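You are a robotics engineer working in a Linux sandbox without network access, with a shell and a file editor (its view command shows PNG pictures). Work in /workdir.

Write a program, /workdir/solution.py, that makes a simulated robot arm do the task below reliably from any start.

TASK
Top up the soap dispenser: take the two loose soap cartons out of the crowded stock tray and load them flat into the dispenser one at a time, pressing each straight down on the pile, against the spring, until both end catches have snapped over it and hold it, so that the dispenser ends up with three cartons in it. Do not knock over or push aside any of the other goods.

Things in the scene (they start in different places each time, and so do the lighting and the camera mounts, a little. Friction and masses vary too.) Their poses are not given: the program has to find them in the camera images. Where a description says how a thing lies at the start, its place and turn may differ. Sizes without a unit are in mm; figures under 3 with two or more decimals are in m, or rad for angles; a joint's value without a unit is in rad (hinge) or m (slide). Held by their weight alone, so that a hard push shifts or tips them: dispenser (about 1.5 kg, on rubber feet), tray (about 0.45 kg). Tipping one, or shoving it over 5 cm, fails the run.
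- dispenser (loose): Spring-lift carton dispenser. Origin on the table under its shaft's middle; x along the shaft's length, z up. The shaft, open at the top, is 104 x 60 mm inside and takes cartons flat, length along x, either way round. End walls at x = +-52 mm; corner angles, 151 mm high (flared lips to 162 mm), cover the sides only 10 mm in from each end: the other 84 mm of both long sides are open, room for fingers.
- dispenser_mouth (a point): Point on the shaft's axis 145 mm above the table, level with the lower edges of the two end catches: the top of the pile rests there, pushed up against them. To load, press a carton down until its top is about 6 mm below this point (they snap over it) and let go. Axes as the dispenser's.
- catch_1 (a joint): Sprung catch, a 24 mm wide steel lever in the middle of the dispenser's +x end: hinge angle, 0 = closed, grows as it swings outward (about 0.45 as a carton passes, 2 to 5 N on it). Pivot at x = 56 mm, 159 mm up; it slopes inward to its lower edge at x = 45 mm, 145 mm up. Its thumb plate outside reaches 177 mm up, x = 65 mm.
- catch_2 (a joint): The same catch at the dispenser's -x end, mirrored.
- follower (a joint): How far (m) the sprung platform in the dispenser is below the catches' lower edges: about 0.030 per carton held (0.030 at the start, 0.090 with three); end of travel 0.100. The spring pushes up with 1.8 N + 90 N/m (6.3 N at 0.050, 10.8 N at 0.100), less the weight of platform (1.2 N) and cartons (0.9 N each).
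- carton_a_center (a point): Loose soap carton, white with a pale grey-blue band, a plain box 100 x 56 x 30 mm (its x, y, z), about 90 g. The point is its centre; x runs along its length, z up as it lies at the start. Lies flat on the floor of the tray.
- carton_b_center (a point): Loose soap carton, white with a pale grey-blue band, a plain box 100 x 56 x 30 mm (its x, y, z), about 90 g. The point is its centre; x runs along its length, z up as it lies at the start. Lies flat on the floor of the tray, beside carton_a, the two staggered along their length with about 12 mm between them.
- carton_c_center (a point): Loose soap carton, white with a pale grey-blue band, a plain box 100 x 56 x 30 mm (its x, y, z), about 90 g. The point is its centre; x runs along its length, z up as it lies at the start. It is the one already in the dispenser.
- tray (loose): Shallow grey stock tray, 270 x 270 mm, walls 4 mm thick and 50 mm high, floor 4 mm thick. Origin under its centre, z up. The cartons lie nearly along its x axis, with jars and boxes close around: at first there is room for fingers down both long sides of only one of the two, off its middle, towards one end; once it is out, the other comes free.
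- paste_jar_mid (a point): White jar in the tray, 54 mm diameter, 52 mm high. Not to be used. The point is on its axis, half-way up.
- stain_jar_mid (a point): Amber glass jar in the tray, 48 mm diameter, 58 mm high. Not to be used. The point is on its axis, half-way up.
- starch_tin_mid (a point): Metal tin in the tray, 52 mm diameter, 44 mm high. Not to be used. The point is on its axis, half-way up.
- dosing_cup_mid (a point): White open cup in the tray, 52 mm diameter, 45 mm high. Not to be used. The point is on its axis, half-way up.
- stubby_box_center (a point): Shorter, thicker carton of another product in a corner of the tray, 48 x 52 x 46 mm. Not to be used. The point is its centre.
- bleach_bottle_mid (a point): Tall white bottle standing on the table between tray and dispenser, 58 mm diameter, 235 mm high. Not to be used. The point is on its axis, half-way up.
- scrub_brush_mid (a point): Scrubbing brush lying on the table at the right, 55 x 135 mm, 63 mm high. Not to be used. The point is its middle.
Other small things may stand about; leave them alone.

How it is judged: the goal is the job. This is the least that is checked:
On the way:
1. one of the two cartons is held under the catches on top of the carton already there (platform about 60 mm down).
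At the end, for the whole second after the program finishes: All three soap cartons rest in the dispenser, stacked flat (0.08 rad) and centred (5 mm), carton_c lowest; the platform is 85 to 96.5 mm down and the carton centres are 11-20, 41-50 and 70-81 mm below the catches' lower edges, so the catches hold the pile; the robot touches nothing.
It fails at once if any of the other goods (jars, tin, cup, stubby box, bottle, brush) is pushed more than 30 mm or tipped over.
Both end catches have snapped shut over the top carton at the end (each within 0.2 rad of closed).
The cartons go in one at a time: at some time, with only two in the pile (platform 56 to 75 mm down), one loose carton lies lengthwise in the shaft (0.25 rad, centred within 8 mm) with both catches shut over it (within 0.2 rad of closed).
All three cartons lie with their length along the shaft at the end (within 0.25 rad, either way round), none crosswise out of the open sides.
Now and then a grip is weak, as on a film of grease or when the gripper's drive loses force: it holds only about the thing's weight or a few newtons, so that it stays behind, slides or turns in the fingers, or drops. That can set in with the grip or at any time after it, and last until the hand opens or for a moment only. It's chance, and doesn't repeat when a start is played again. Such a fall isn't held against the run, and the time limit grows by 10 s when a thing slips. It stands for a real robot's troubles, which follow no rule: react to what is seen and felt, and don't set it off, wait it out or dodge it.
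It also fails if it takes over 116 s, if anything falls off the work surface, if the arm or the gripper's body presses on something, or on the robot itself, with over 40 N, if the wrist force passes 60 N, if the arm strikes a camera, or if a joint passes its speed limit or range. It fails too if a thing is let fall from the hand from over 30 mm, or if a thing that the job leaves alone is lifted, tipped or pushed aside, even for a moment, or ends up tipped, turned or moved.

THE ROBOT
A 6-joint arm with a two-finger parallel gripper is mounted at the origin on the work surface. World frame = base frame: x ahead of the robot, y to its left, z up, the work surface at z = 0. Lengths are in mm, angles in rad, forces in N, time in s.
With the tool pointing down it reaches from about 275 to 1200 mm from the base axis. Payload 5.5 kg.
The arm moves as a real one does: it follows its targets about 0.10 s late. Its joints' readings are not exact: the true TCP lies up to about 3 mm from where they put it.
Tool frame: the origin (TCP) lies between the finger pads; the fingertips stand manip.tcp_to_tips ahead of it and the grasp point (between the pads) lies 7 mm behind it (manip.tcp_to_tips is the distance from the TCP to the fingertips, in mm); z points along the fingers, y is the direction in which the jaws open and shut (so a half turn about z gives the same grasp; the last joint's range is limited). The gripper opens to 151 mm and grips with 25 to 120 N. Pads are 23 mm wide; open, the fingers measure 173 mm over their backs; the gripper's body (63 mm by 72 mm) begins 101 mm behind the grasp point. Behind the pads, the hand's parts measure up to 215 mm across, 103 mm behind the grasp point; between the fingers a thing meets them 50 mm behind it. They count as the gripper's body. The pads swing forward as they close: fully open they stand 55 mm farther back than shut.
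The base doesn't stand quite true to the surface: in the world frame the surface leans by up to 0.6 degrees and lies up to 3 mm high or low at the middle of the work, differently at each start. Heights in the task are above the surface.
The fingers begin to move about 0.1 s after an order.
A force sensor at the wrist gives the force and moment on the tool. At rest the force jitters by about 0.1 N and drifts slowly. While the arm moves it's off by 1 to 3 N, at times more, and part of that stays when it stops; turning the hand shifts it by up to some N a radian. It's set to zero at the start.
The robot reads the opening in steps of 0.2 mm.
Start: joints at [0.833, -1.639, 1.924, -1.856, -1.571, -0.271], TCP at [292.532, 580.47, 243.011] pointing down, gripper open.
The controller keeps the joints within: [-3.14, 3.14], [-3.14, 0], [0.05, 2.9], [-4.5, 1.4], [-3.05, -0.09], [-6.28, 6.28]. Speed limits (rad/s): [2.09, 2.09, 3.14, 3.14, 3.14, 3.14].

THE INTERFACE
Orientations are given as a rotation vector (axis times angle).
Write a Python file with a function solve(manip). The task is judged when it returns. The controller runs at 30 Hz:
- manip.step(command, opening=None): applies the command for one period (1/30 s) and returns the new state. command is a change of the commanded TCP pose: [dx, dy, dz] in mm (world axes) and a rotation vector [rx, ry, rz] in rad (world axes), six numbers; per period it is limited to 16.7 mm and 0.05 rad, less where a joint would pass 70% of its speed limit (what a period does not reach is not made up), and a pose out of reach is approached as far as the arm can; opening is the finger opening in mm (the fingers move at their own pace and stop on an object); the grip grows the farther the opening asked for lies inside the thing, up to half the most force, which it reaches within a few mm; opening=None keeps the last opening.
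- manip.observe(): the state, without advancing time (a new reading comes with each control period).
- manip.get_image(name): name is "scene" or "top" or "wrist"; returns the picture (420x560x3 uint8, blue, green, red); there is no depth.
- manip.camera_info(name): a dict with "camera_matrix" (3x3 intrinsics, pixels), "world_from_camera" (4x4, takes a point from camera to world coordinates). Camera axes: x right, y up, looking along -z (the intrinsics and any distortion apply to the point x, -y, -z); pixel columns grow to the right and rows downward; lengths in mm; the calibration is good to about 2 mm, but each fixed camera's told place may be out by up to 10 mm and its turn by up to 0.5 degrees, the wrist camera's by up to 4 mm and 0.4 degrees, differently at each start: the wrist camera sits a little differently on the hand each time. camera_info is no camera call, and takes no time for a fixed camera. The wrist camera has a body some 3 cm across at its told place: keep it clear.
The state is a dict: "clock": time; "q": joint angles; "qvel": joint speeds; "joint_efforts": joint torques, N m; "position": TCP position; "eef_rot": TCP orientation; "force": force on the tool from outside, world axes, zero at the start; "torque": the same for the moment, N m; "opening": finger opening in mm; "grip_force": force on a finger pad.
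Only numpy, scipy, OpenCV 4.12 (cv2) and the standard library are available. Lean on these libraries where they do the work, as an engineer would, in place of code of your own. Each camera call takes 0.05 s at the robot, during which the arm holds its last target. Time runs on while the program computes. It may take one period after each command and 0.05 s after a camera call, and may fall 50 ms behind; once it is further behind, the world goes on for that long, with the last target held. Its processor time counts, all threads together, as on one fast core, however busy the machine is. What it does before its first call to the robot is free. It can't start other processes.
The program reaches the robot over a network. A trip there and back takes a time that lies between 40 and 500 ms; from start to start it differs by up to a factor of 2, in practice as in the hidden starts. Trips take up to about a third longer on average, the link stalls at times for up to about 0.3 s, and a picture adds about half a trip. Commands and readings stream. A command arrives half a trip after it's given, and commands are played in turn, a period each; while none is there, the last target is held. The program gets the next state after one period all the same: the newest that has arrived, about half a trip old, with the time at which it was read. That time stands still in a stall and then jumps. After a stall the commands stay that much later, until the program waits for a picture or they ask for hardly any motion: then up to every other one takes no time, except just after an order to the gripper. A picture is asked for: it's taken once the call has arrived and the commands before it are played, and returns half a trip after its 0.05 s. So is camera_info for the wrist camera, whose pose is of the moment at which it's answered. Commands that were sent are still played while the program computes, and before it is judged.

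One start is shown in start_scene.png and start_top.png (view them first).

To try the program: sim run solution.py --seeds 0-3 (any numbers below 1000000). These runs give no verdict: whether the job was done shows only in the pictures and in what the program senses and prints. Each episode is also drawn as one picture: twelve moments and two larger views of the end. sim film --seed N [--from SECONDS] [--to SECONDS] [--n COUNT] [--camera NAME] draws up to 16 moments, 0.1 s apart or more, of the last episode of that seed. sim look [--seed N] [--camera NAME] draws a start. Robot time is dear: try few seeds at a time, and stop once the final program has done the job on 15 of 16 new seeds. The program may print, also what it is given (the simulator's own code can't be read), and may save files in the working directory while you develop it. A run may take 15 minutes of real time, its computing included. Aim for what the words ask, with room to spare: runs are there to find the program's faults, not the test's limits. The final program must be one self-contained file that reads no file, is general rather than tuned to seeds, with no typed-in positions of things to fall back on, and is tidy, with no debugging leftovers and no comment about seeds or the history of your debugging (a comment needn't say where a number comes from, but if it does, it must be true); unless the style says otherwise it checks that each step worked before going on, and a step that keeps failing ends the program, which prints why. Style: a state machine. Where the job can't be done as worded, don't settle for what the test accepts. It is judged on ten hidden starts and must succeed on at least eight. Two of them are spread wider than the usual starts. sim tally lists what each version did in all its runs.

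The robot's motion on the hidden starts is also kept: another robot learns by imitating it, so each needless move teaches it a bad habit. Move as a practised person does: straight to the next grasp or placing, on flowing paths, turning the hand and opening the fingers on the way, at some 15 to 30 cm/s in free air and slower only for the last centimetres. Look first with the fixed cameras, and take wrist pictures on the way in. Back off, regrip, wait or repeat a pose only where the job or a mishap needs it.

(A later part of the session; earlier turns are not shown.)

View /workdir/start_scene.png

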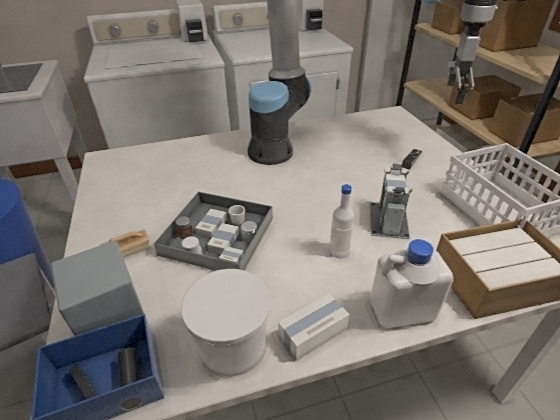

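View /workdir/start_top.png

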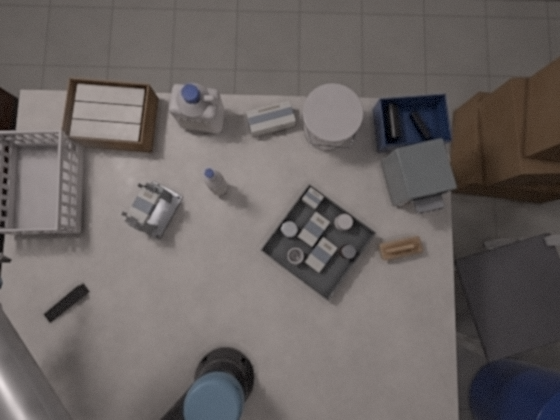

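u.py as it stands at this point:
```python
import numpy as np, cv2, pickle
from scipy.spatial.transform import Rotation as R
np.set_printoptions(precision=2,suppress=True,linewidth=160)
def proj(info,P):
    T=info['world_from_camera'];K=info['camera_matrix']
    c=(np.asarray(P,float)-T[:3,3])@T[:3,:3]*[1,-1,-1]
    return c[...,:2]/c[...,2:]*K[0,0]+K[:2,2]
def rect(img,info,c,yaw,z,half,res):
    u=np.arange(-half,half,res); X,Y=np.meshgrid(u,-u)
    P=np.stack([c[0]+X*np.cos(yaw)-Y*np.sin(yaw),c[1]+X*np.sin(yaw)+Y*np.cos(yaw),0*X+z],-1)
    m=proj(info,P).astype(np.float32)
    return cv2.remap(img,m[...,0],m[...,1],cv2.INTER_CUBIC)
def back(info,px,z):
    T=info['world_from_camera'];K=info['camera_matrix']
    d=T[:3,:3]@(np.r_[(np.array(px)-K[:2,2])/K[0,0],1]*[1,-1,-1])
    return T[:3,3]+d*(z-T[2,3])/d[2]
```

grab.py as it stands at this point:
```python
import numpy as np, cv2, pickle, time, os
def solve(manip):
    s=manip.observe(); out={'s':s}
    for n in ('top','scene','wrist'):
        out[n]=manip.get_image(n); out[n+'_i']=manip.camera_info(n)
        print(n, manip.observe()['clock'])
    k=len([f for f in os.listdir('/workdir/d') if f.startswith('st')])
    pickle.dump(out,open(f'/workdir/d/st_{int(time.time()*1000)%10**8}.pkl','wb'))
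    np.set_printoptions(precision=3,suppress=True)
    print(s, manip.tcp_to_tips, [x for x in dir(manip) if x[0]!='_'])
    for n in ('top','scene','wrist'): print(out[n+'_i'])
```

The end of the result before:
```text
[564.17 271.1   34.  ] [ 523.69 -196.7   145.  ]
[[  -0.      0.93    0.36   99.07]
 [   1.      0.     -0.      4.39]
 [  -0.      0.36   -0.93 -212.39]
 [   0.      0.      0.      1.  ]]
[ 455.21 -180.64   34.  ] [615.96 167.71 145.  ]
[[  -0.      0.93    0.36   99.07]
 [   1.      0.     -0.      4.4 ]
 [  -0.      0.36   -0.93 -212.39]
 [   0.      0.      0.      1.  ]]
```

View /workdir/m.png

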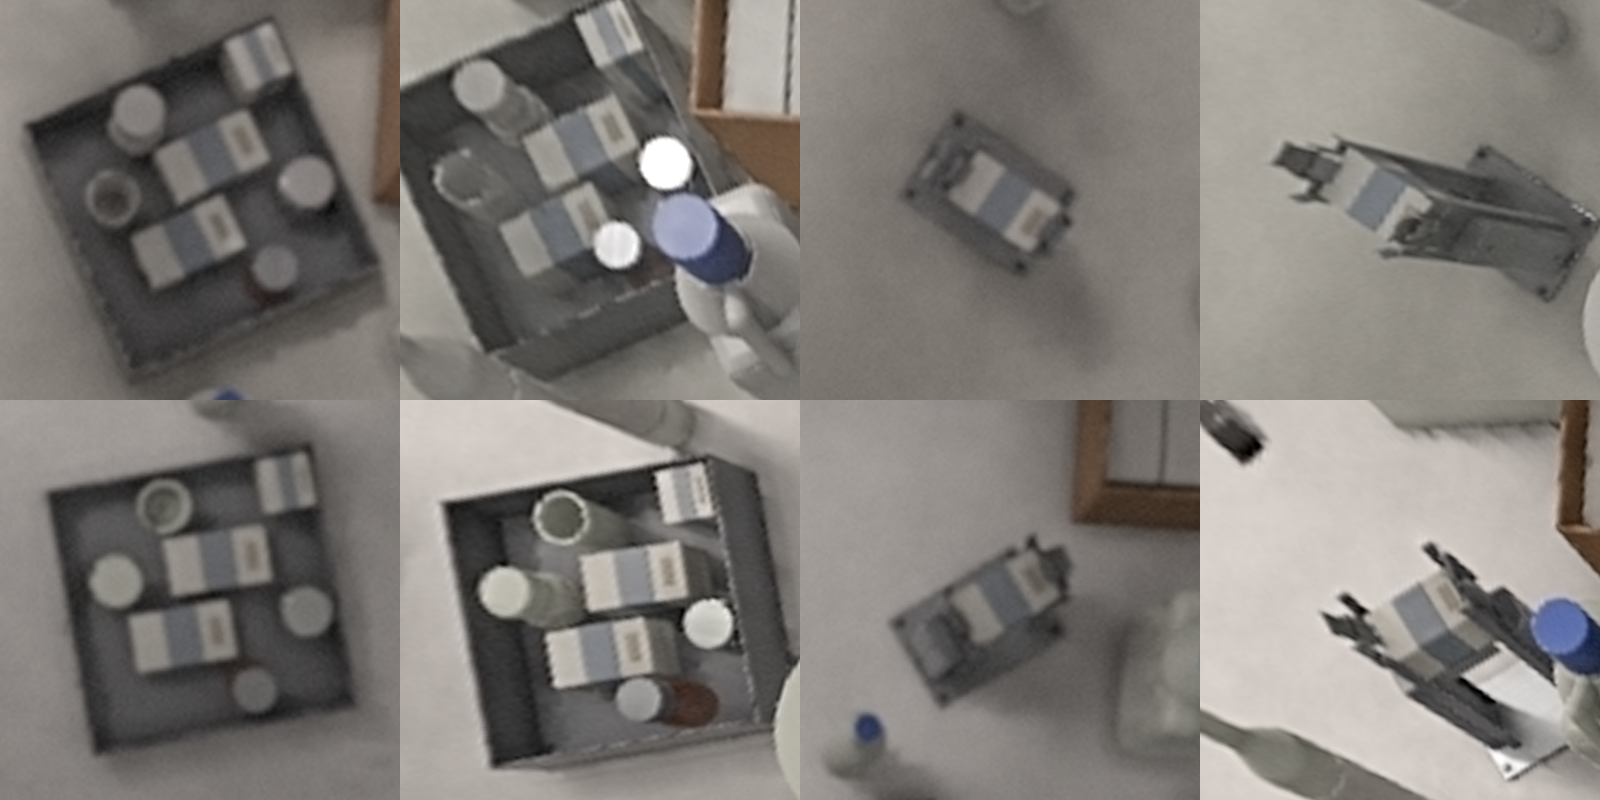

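```bash
cd /workdir; cat > ex.py <<'E'
import numpy as np, cv2, pickle
from scipy.spatial.transform import Rotation as R
def down(y): return R.from_euler('z',y)*R.from_euler('x',np.pi)
def solve(m):
    s=m.observe(); st={'p':s['position'].copy(),'r':R.from_rotvec(s['eef_rot'])}; pics=[]; log=[]
    def go(p,y,T,o=None):
        p0,r0=st['p'],st['r']; dp=np.array(p)-p0; dr=(down(y)*r0.inv()).as_rotvec()
        t=np.linspace(0,1,int(T*30)+1); u=np.diff(t**3*(10-15*t+6*t*t))
        for k in u: log.append(m.step(np.r_[dp*k,dr*k],o))
        st['p']=np.array(p,float);st['r']=down(y)
    def pic():
        for i in range(5): log.append(m.step(np.zeros(6)))
        im=m.get_image('wrist'); s=m.observe(); i=m.camera_info('wrist'); pics.append((im,i,s)); print(s['clock'],s['position'],st['p'],s['opening'],s['force'])
    pic()
    y=np.radians(35)
    go([616,168,300],y,2.5,100);pic()
    go([616,168,240],y,.8,76);pic()
    go([616,168,200],y,.8,56);pic()
    go([616,168,200],y,.8,0);pic()
    go([616,168,320],y,1,76)
    y=np.radians(9)
    go([410,-222,320],y,2.5);pic()
    go([410,-222,160],y,1);pic()
    go([410,-222,90],y,1);pic()
    pickle.dump((pics,log),open('/workdir/d/ex.pkl','wb'))
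E
sim run ex.py --seeds 1; python3 -c "
from u import *
p,l=pickle.load(open('d/ex.pkl','rb'))
ims=[cv2.resize(x[0],None,fx=1.6,fy=1.6,interpolation=cv2.INTER_CUBIC) for x in p]
cv2.imwrite('m.png',np.vstack([np.hstack(ims[i:i+2]) for i in (1,3)]))
cv2.imwrite('m2.png',np.vstack([np.hstack([ims[0],ims[5]]),np.hstack(ims[6:8])]))
print([(round(s['clock'],2),round(s['opening'],1)) for s in l[:45]])"
```

View /workdir/m.png

View /workdir/m2.png

```text
seed 1: ran (20.41 s)
  peaks (forces smoothed over 0.04 s; joint_speed as a share of its limit): {'wrist_N': 1.68, 'joint_speed': 0.33}
  printed:
    0.5667 [292.53249531 580.47052999 243.01755147] [292.5320224  580.47128863 243.00945283] 150.696 [0.04352081 0.0872977  0.069745  ]
    4.15 [616.00291009 167.99544795 300.00023401] [616. 168. 300.] 99.91799999999999 [-2.09900131 -0.68138552 -0.13647743]
    6.025 [616.00271032 167.99532887 240.00287139] [616. 168. 240.] 76.05 [-2.23951514 -0.87509332 -0.07527364]
    7.9167 [615.99802688 167.99794701 199.99974817] [616. 168. 200.] 55.925999999999995 [-2.17792199 -0.82223428  0.08259371]
    9.8167 [616.00114067 167.99915396 200.00516453] [616. 168. 200.] 0.0 [-2.07517311 -0.75690254  0.14189585]
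    14.4167 [ 409.99537954 -222.001218    319.99769316] [ 410. -222.  320.] 76.05 [-4.30104317 -0.61536199 -0.0868652 ]
    16.4917 [ 409.99487364 -221.99884587  159.9945687 ] [ 410. -222.  160.] 76.05 [-4.37179218 -0.61313032  0.25718891]
    18.5833 [ 409.99305806 -222.00119149   89.99742647] [ 410. -222.   90.] 76.05 [-4.14970109 -0.82068839  0.22873721]
seed 1 drawn, picture: /workdir/pics/film_3_1.png
1 run
[(0.0, 150.7), (0.0, 150.7), (0.0, 150.7), (0.0, 150.7), (0.0, 150.7), (0.94, 150.7), (0.97, 150.7), (1.01, 150.7), (1.04, 150.7), (1.07, 150.7), (1.11, 150.7), (1.14, 150.7), (1.18, 150.7), (1.21, 150.7), (1.23, 150.7), (1.27, 150.7), (1.31, 150.7), (1.34, 150.7), (1.37, 149.5), (1.41, 145.5), (1.44, 141.8), (1.47, 138.8), (1.51, 133.1), (1.54, 128.2), (1.57, 122.8), (1.6, 118.6), (1.64, 111.2), (1.68, 104.8), (1.7, 101.1), (1.74, 100.2), (1.77, 99.9), (1.81, 99.9), (1.84, 99.9), (1.88, 99.9), (1.9, 99.9), (1.93, 99.9), (1.97, 99.9), (2.01, 99.9), (2.04, 99.9), (2.07, 99.9), (2.11, 99.9), (2.14, 99.9), (2.17, 99.9), (2.21, 99.9), (2.24, 99.9)]
```

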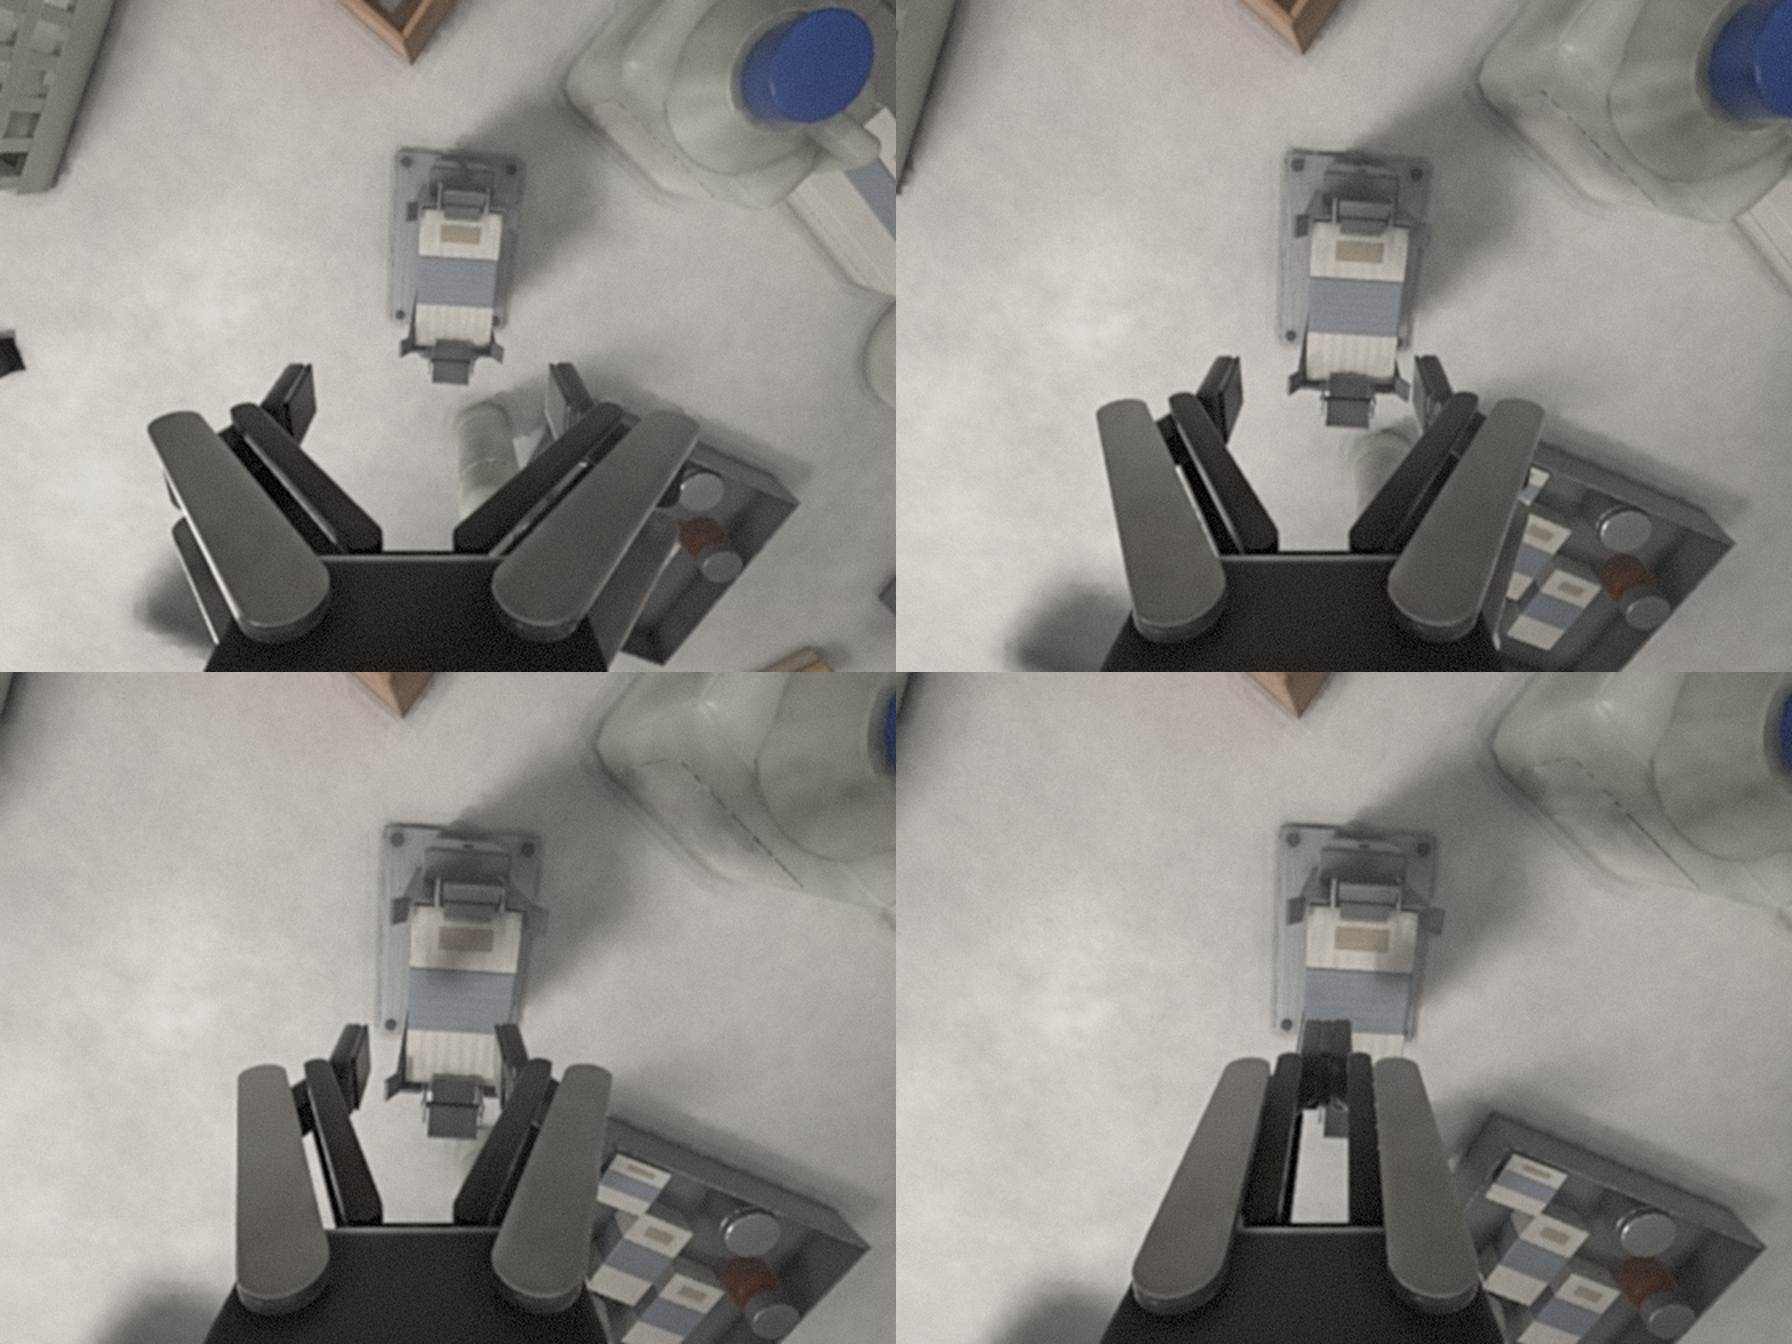

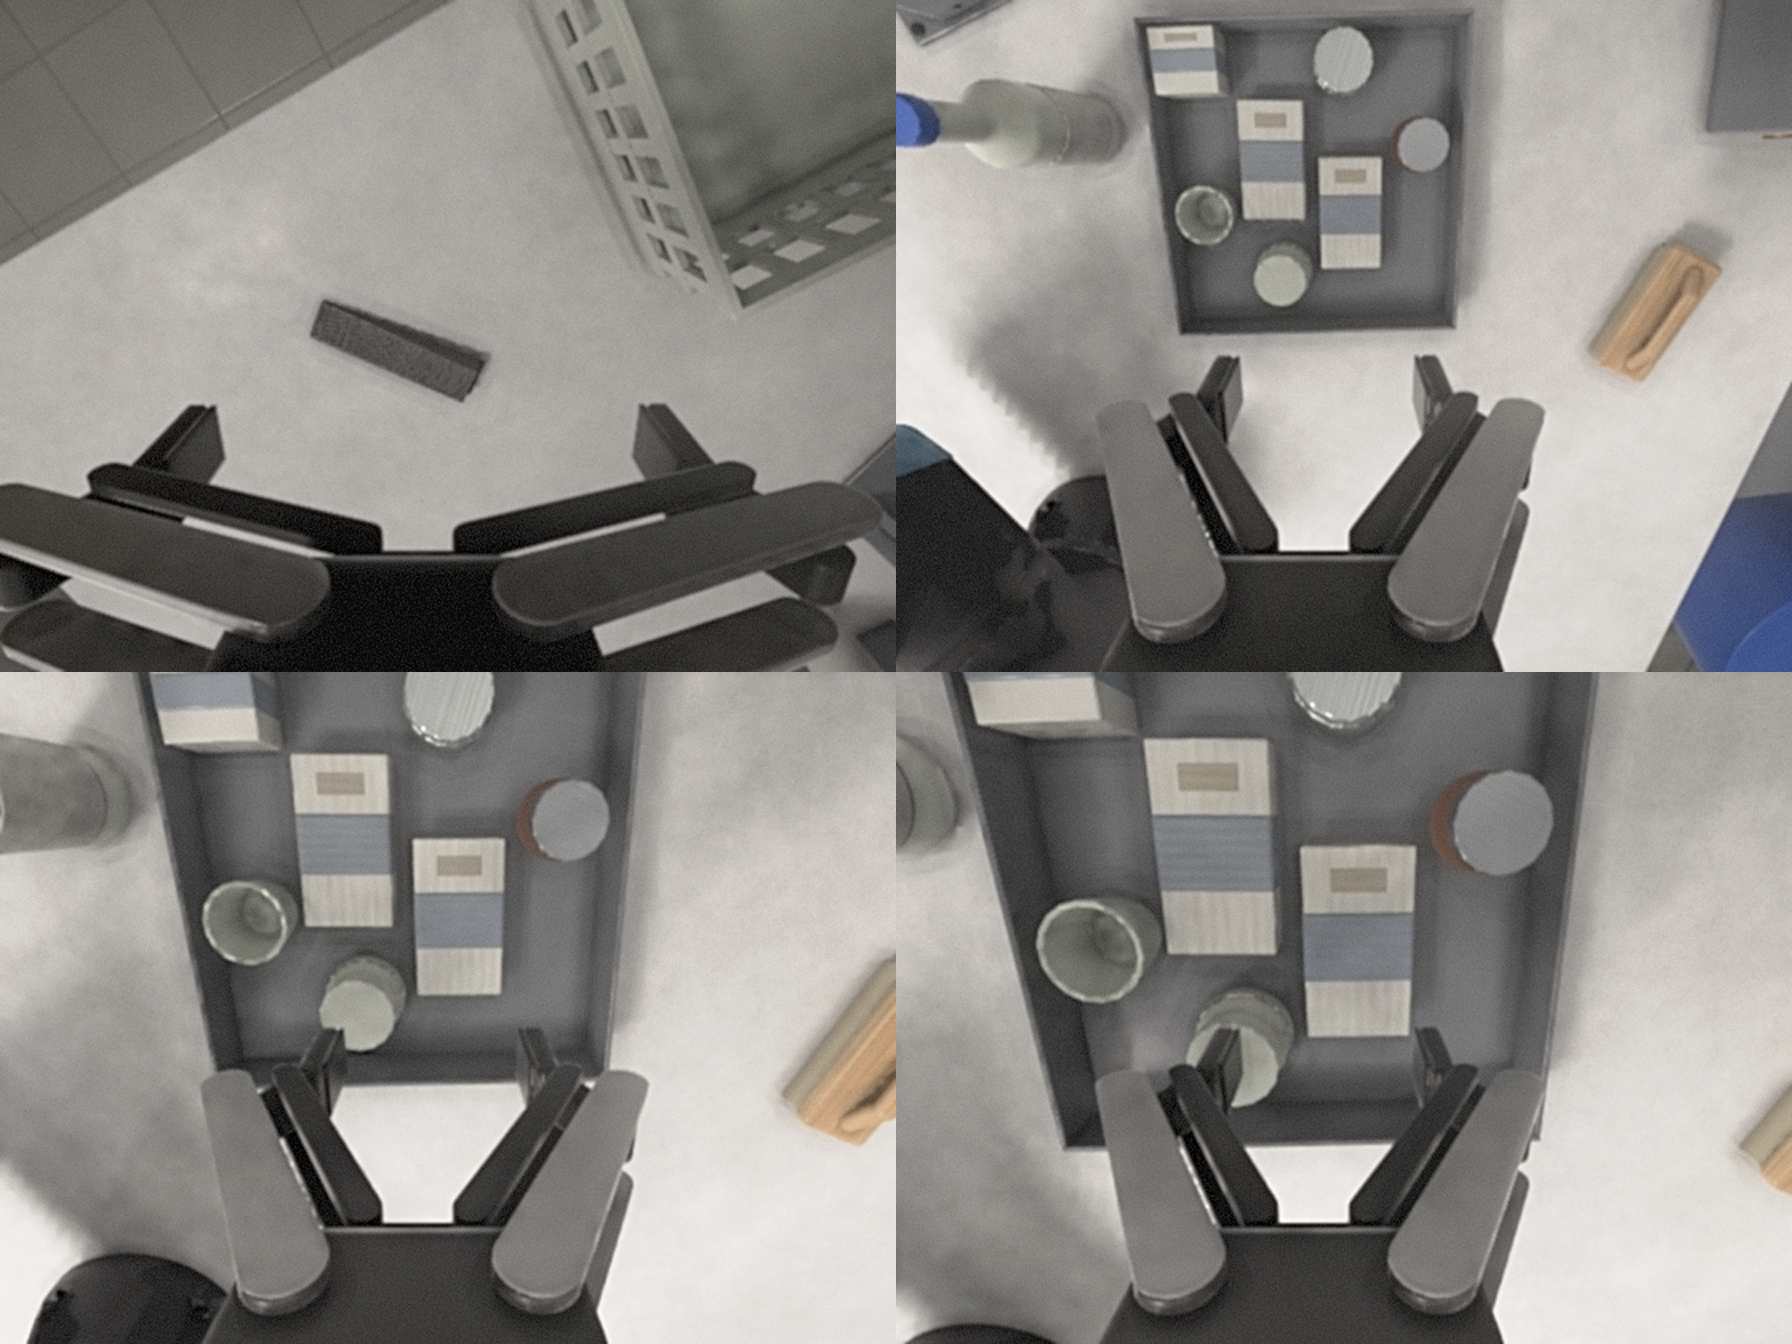

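```bash
cd /workdir; cat > a1.py <<'E'
from u import *
p,l=pickle.load(open('d/ex.pkl','rb'))
def tool(s):
    T=np.eye(4);T[:3,:3]=R.from_rotvec(s['eef_rot']).as_matrix();T[:3,3]=s['position'];return T
out=[]
for k in (4,3,2,0):
    im,i,s=p[k]; i=dict(i); i['world_from_camera']=np.linalg.inv(tool(s))@i['world_from_camera']
    Y,Z=np.meshgrid(np.arange(-100,100,.25),np.arange(-100,30,.25))
    m=proj(i,np.stack([0*Y+11.5,Y,Z],-1)).astype(np.float32)
    o=cv2.remap(im,m[...,0],m[...,1],cv2.INTER_CUBIC); o=(255*(o/255.)**.6).astype(np.uint8)
    for a in range(0,800,40): cv2.line(o,(a,0),(a,520),(0,255,0) if a!=400 else (0,0,255),1)
    for a in range(0,520,40): cv2.line(o,(0,a),(800,a),(0,255,0) if a!=400 else (0,0,255),1)
    out.append(o)
cv2.imwrite('m.png',np.vstack([np.hstack(out[:2]),np.hstack(out[2:])]))
a=rect(p[7][0],p[7][1],(440,-230),np.radians(9),34,100,.25)
b=rect(p[2][0],p[2][1],(622,158),np.radians(35),145,100,.25)
c=rect(p[6][0],p[6][1],(440,-230),np.radians(9),56,100,.25)
d=rect(p[2][0],p[2][1],(622,158),np.radians(35),162,100,.25)
cv2.imwrite('m2.png',np.vstack([np.hstack([a,b]),np.hstack([c,d])]))
E
python3 a1.py
```

View /workdir/m.png

View /workdir/m2.png

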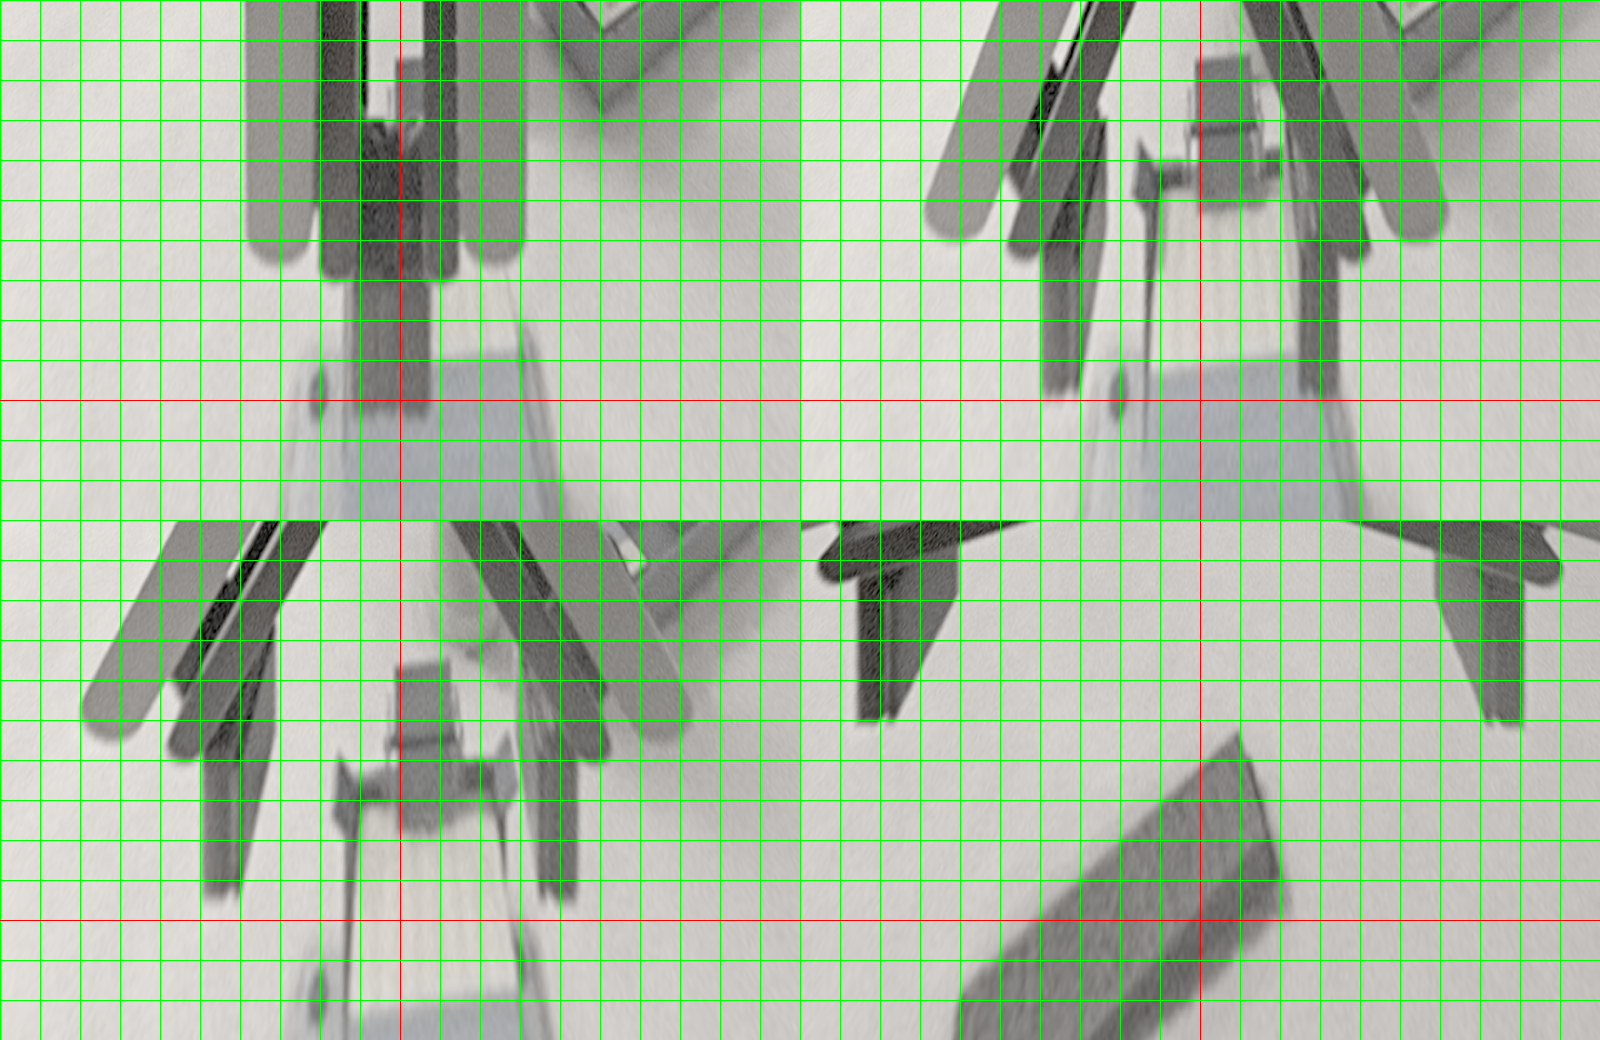

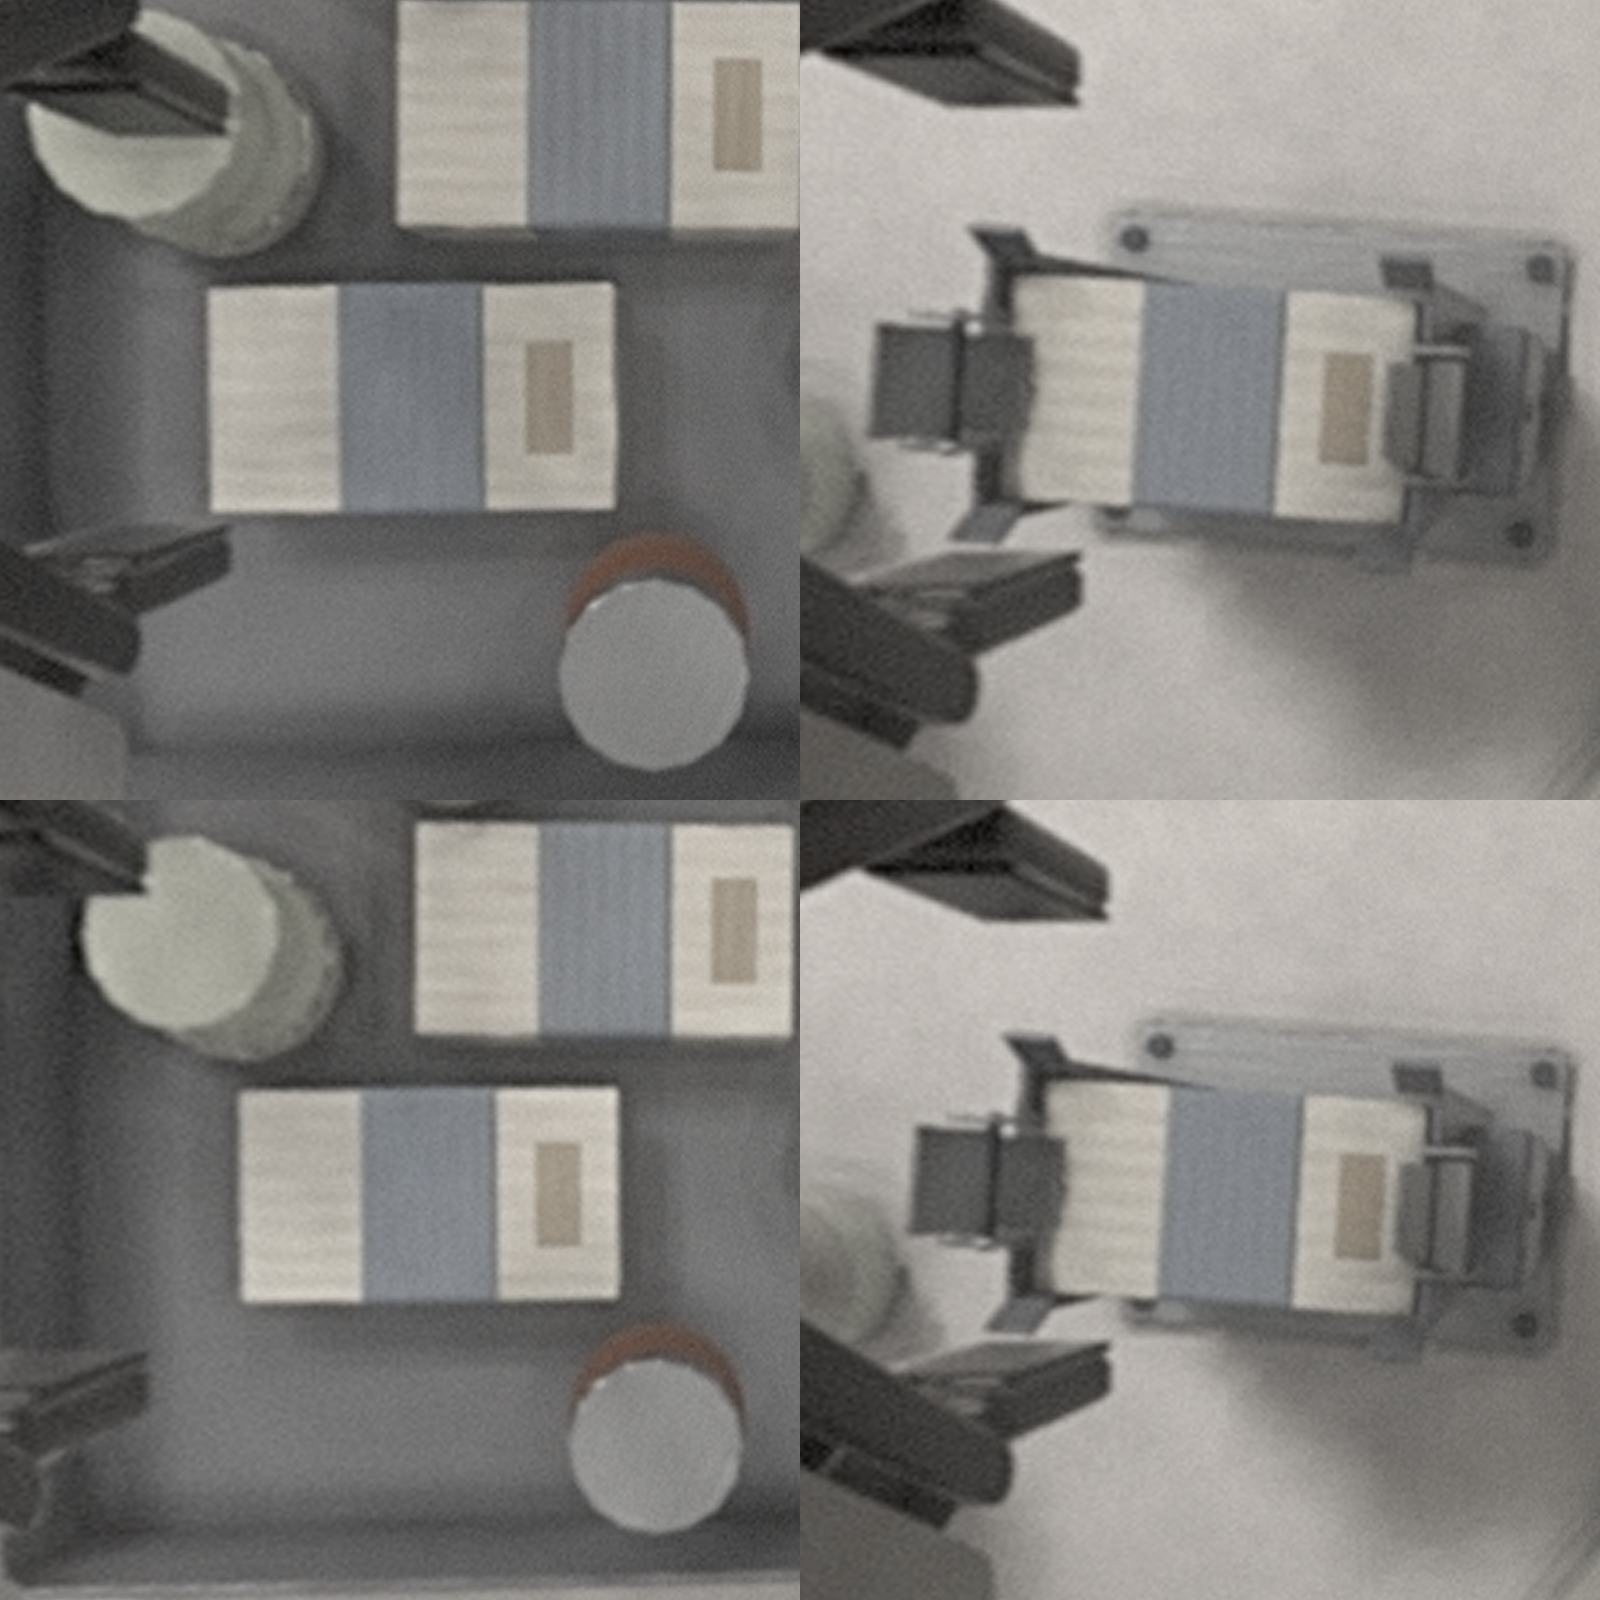

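```bash
cd /workdir; cat > ex2.py <<'E'
import numpy as np, cv2, pickle
from scipy.spatial.transform import Rotation as R
def down(y,a=0,b=0): return R.from_euler('z',y,degrees=True)*R.from_euler('x',np.pi)*R.from_euler('xy',[a,b],degrees=True)
def solve(m):
    s=m.observe(); st={'p':s['position'].copy(),'r':R.from_rotvec(s['eef_rot'])}; pics=[]; log=[]
    def go(p,r,T,o=None):
        p0,r0=st['p'],st['r']; dp=np.array(p)-p0; dr=(r*r0.inv()).as_rotvec()
        t=np.linspace(0,1,int(T*30)+1); u=np.diff(t**3*(10-15*t+6*t*t))
        for k in u: log.append(m.step(np.r_[dp*k,dr*k],o))
        st['p']=np.array(p,float);st['r']=r
    def pic():
        for i in range(5): log.append(m.step(np.zeros(6)))
        im=m.get_image('wrist'); s=m.observe(); pics.append((im,None,s))
    go([450,200,340],down(30),1.8,66)
    go([430,-230,320],down(9),1.8);pic()
    for p,r,T in (([430,-230,130],down(9),1),([350,-230,150],down(9),.7),([420,-300,130],down(9),.7),([470,-220,140],down(-80),2.2),([490,-210,140],down(-150),1.8),([430,-200,140],down(-50),2.4),
        ([430,-220,140],down(9,0,22),1.6),([430,-220,140],down(9,0,-22),1.2),([430,-230,140],down(9,22,0),1.),([430,-260,150],down(9,-15,0),1.),([450,-250,150],down(80),1.9)):
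        go(p,r,T);pic()
    pickle.dump((pics,log),open('/workdir/d/ex2.pkl','wb'))
E
sim run ex2.py --seeds 1
cat > grab.py <<'E'
import pickle
def solve(manip):
    out={'s':manip.observe()}
    for n in ('top','scene','wrist'):
        out[n]=manip.get_image(n); out[n+'_i']=manip.camera_info(n)
    pickle.dump(out,open(f'/workdir/d/last.pkl','wb'))
E
for s in $(seq 2 15); do sim run grab.py --seeds $s | head -1; mv d/last.pkl d/s$s.pkl; done
python3 -c "
from u import *
ims=[pickle.load(open(f'd/s{s}.pkl','rb'))['wrist'][200:] for s in range(15)]
cv2.imwrite('m.png',np.vstack([np.hstack(ims[i:i+3]) for i in range(0,15,3)]))
cv2.imwrite('m2.png',cv2.resize((255*(ims[1]/255)**.7).astype(np.uint8),None,fx=3.5,fy=3.5,interpolation=cv2.INTER_CUBIC))"
```

View /workdir/m.png

View /workdir/m2.png

```text
seed 1: ran (29.27 s)
  peaks (forces smoothed over 0.04 s; joint_speed as a share of its limit): {'wrist_N': 2.0, 'joint_speed': 0.52}
seed 1 drawn, picture: /workdir/pics/film_4_1.png
1 run
seed 2: ran (2.73 s)
seed 3: ran (2.74 s)
seed 4: ran (2.88 s)
seed 5: ran (3.48 s)
seed 6: ran (2.87 s)
seed 7: ran (2.69 s)
seed 8: ran (3.32 s)
seed 9: ran (2.72 s)
seed 10: ran (3.43 s)
seed 11: ran (3.01 s)
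seed 12: ran (3.14 s)
seed 13: ran (3.26 s)
seed 14: ran (3.49 s)
seed 15: ran (3.54 s)
```

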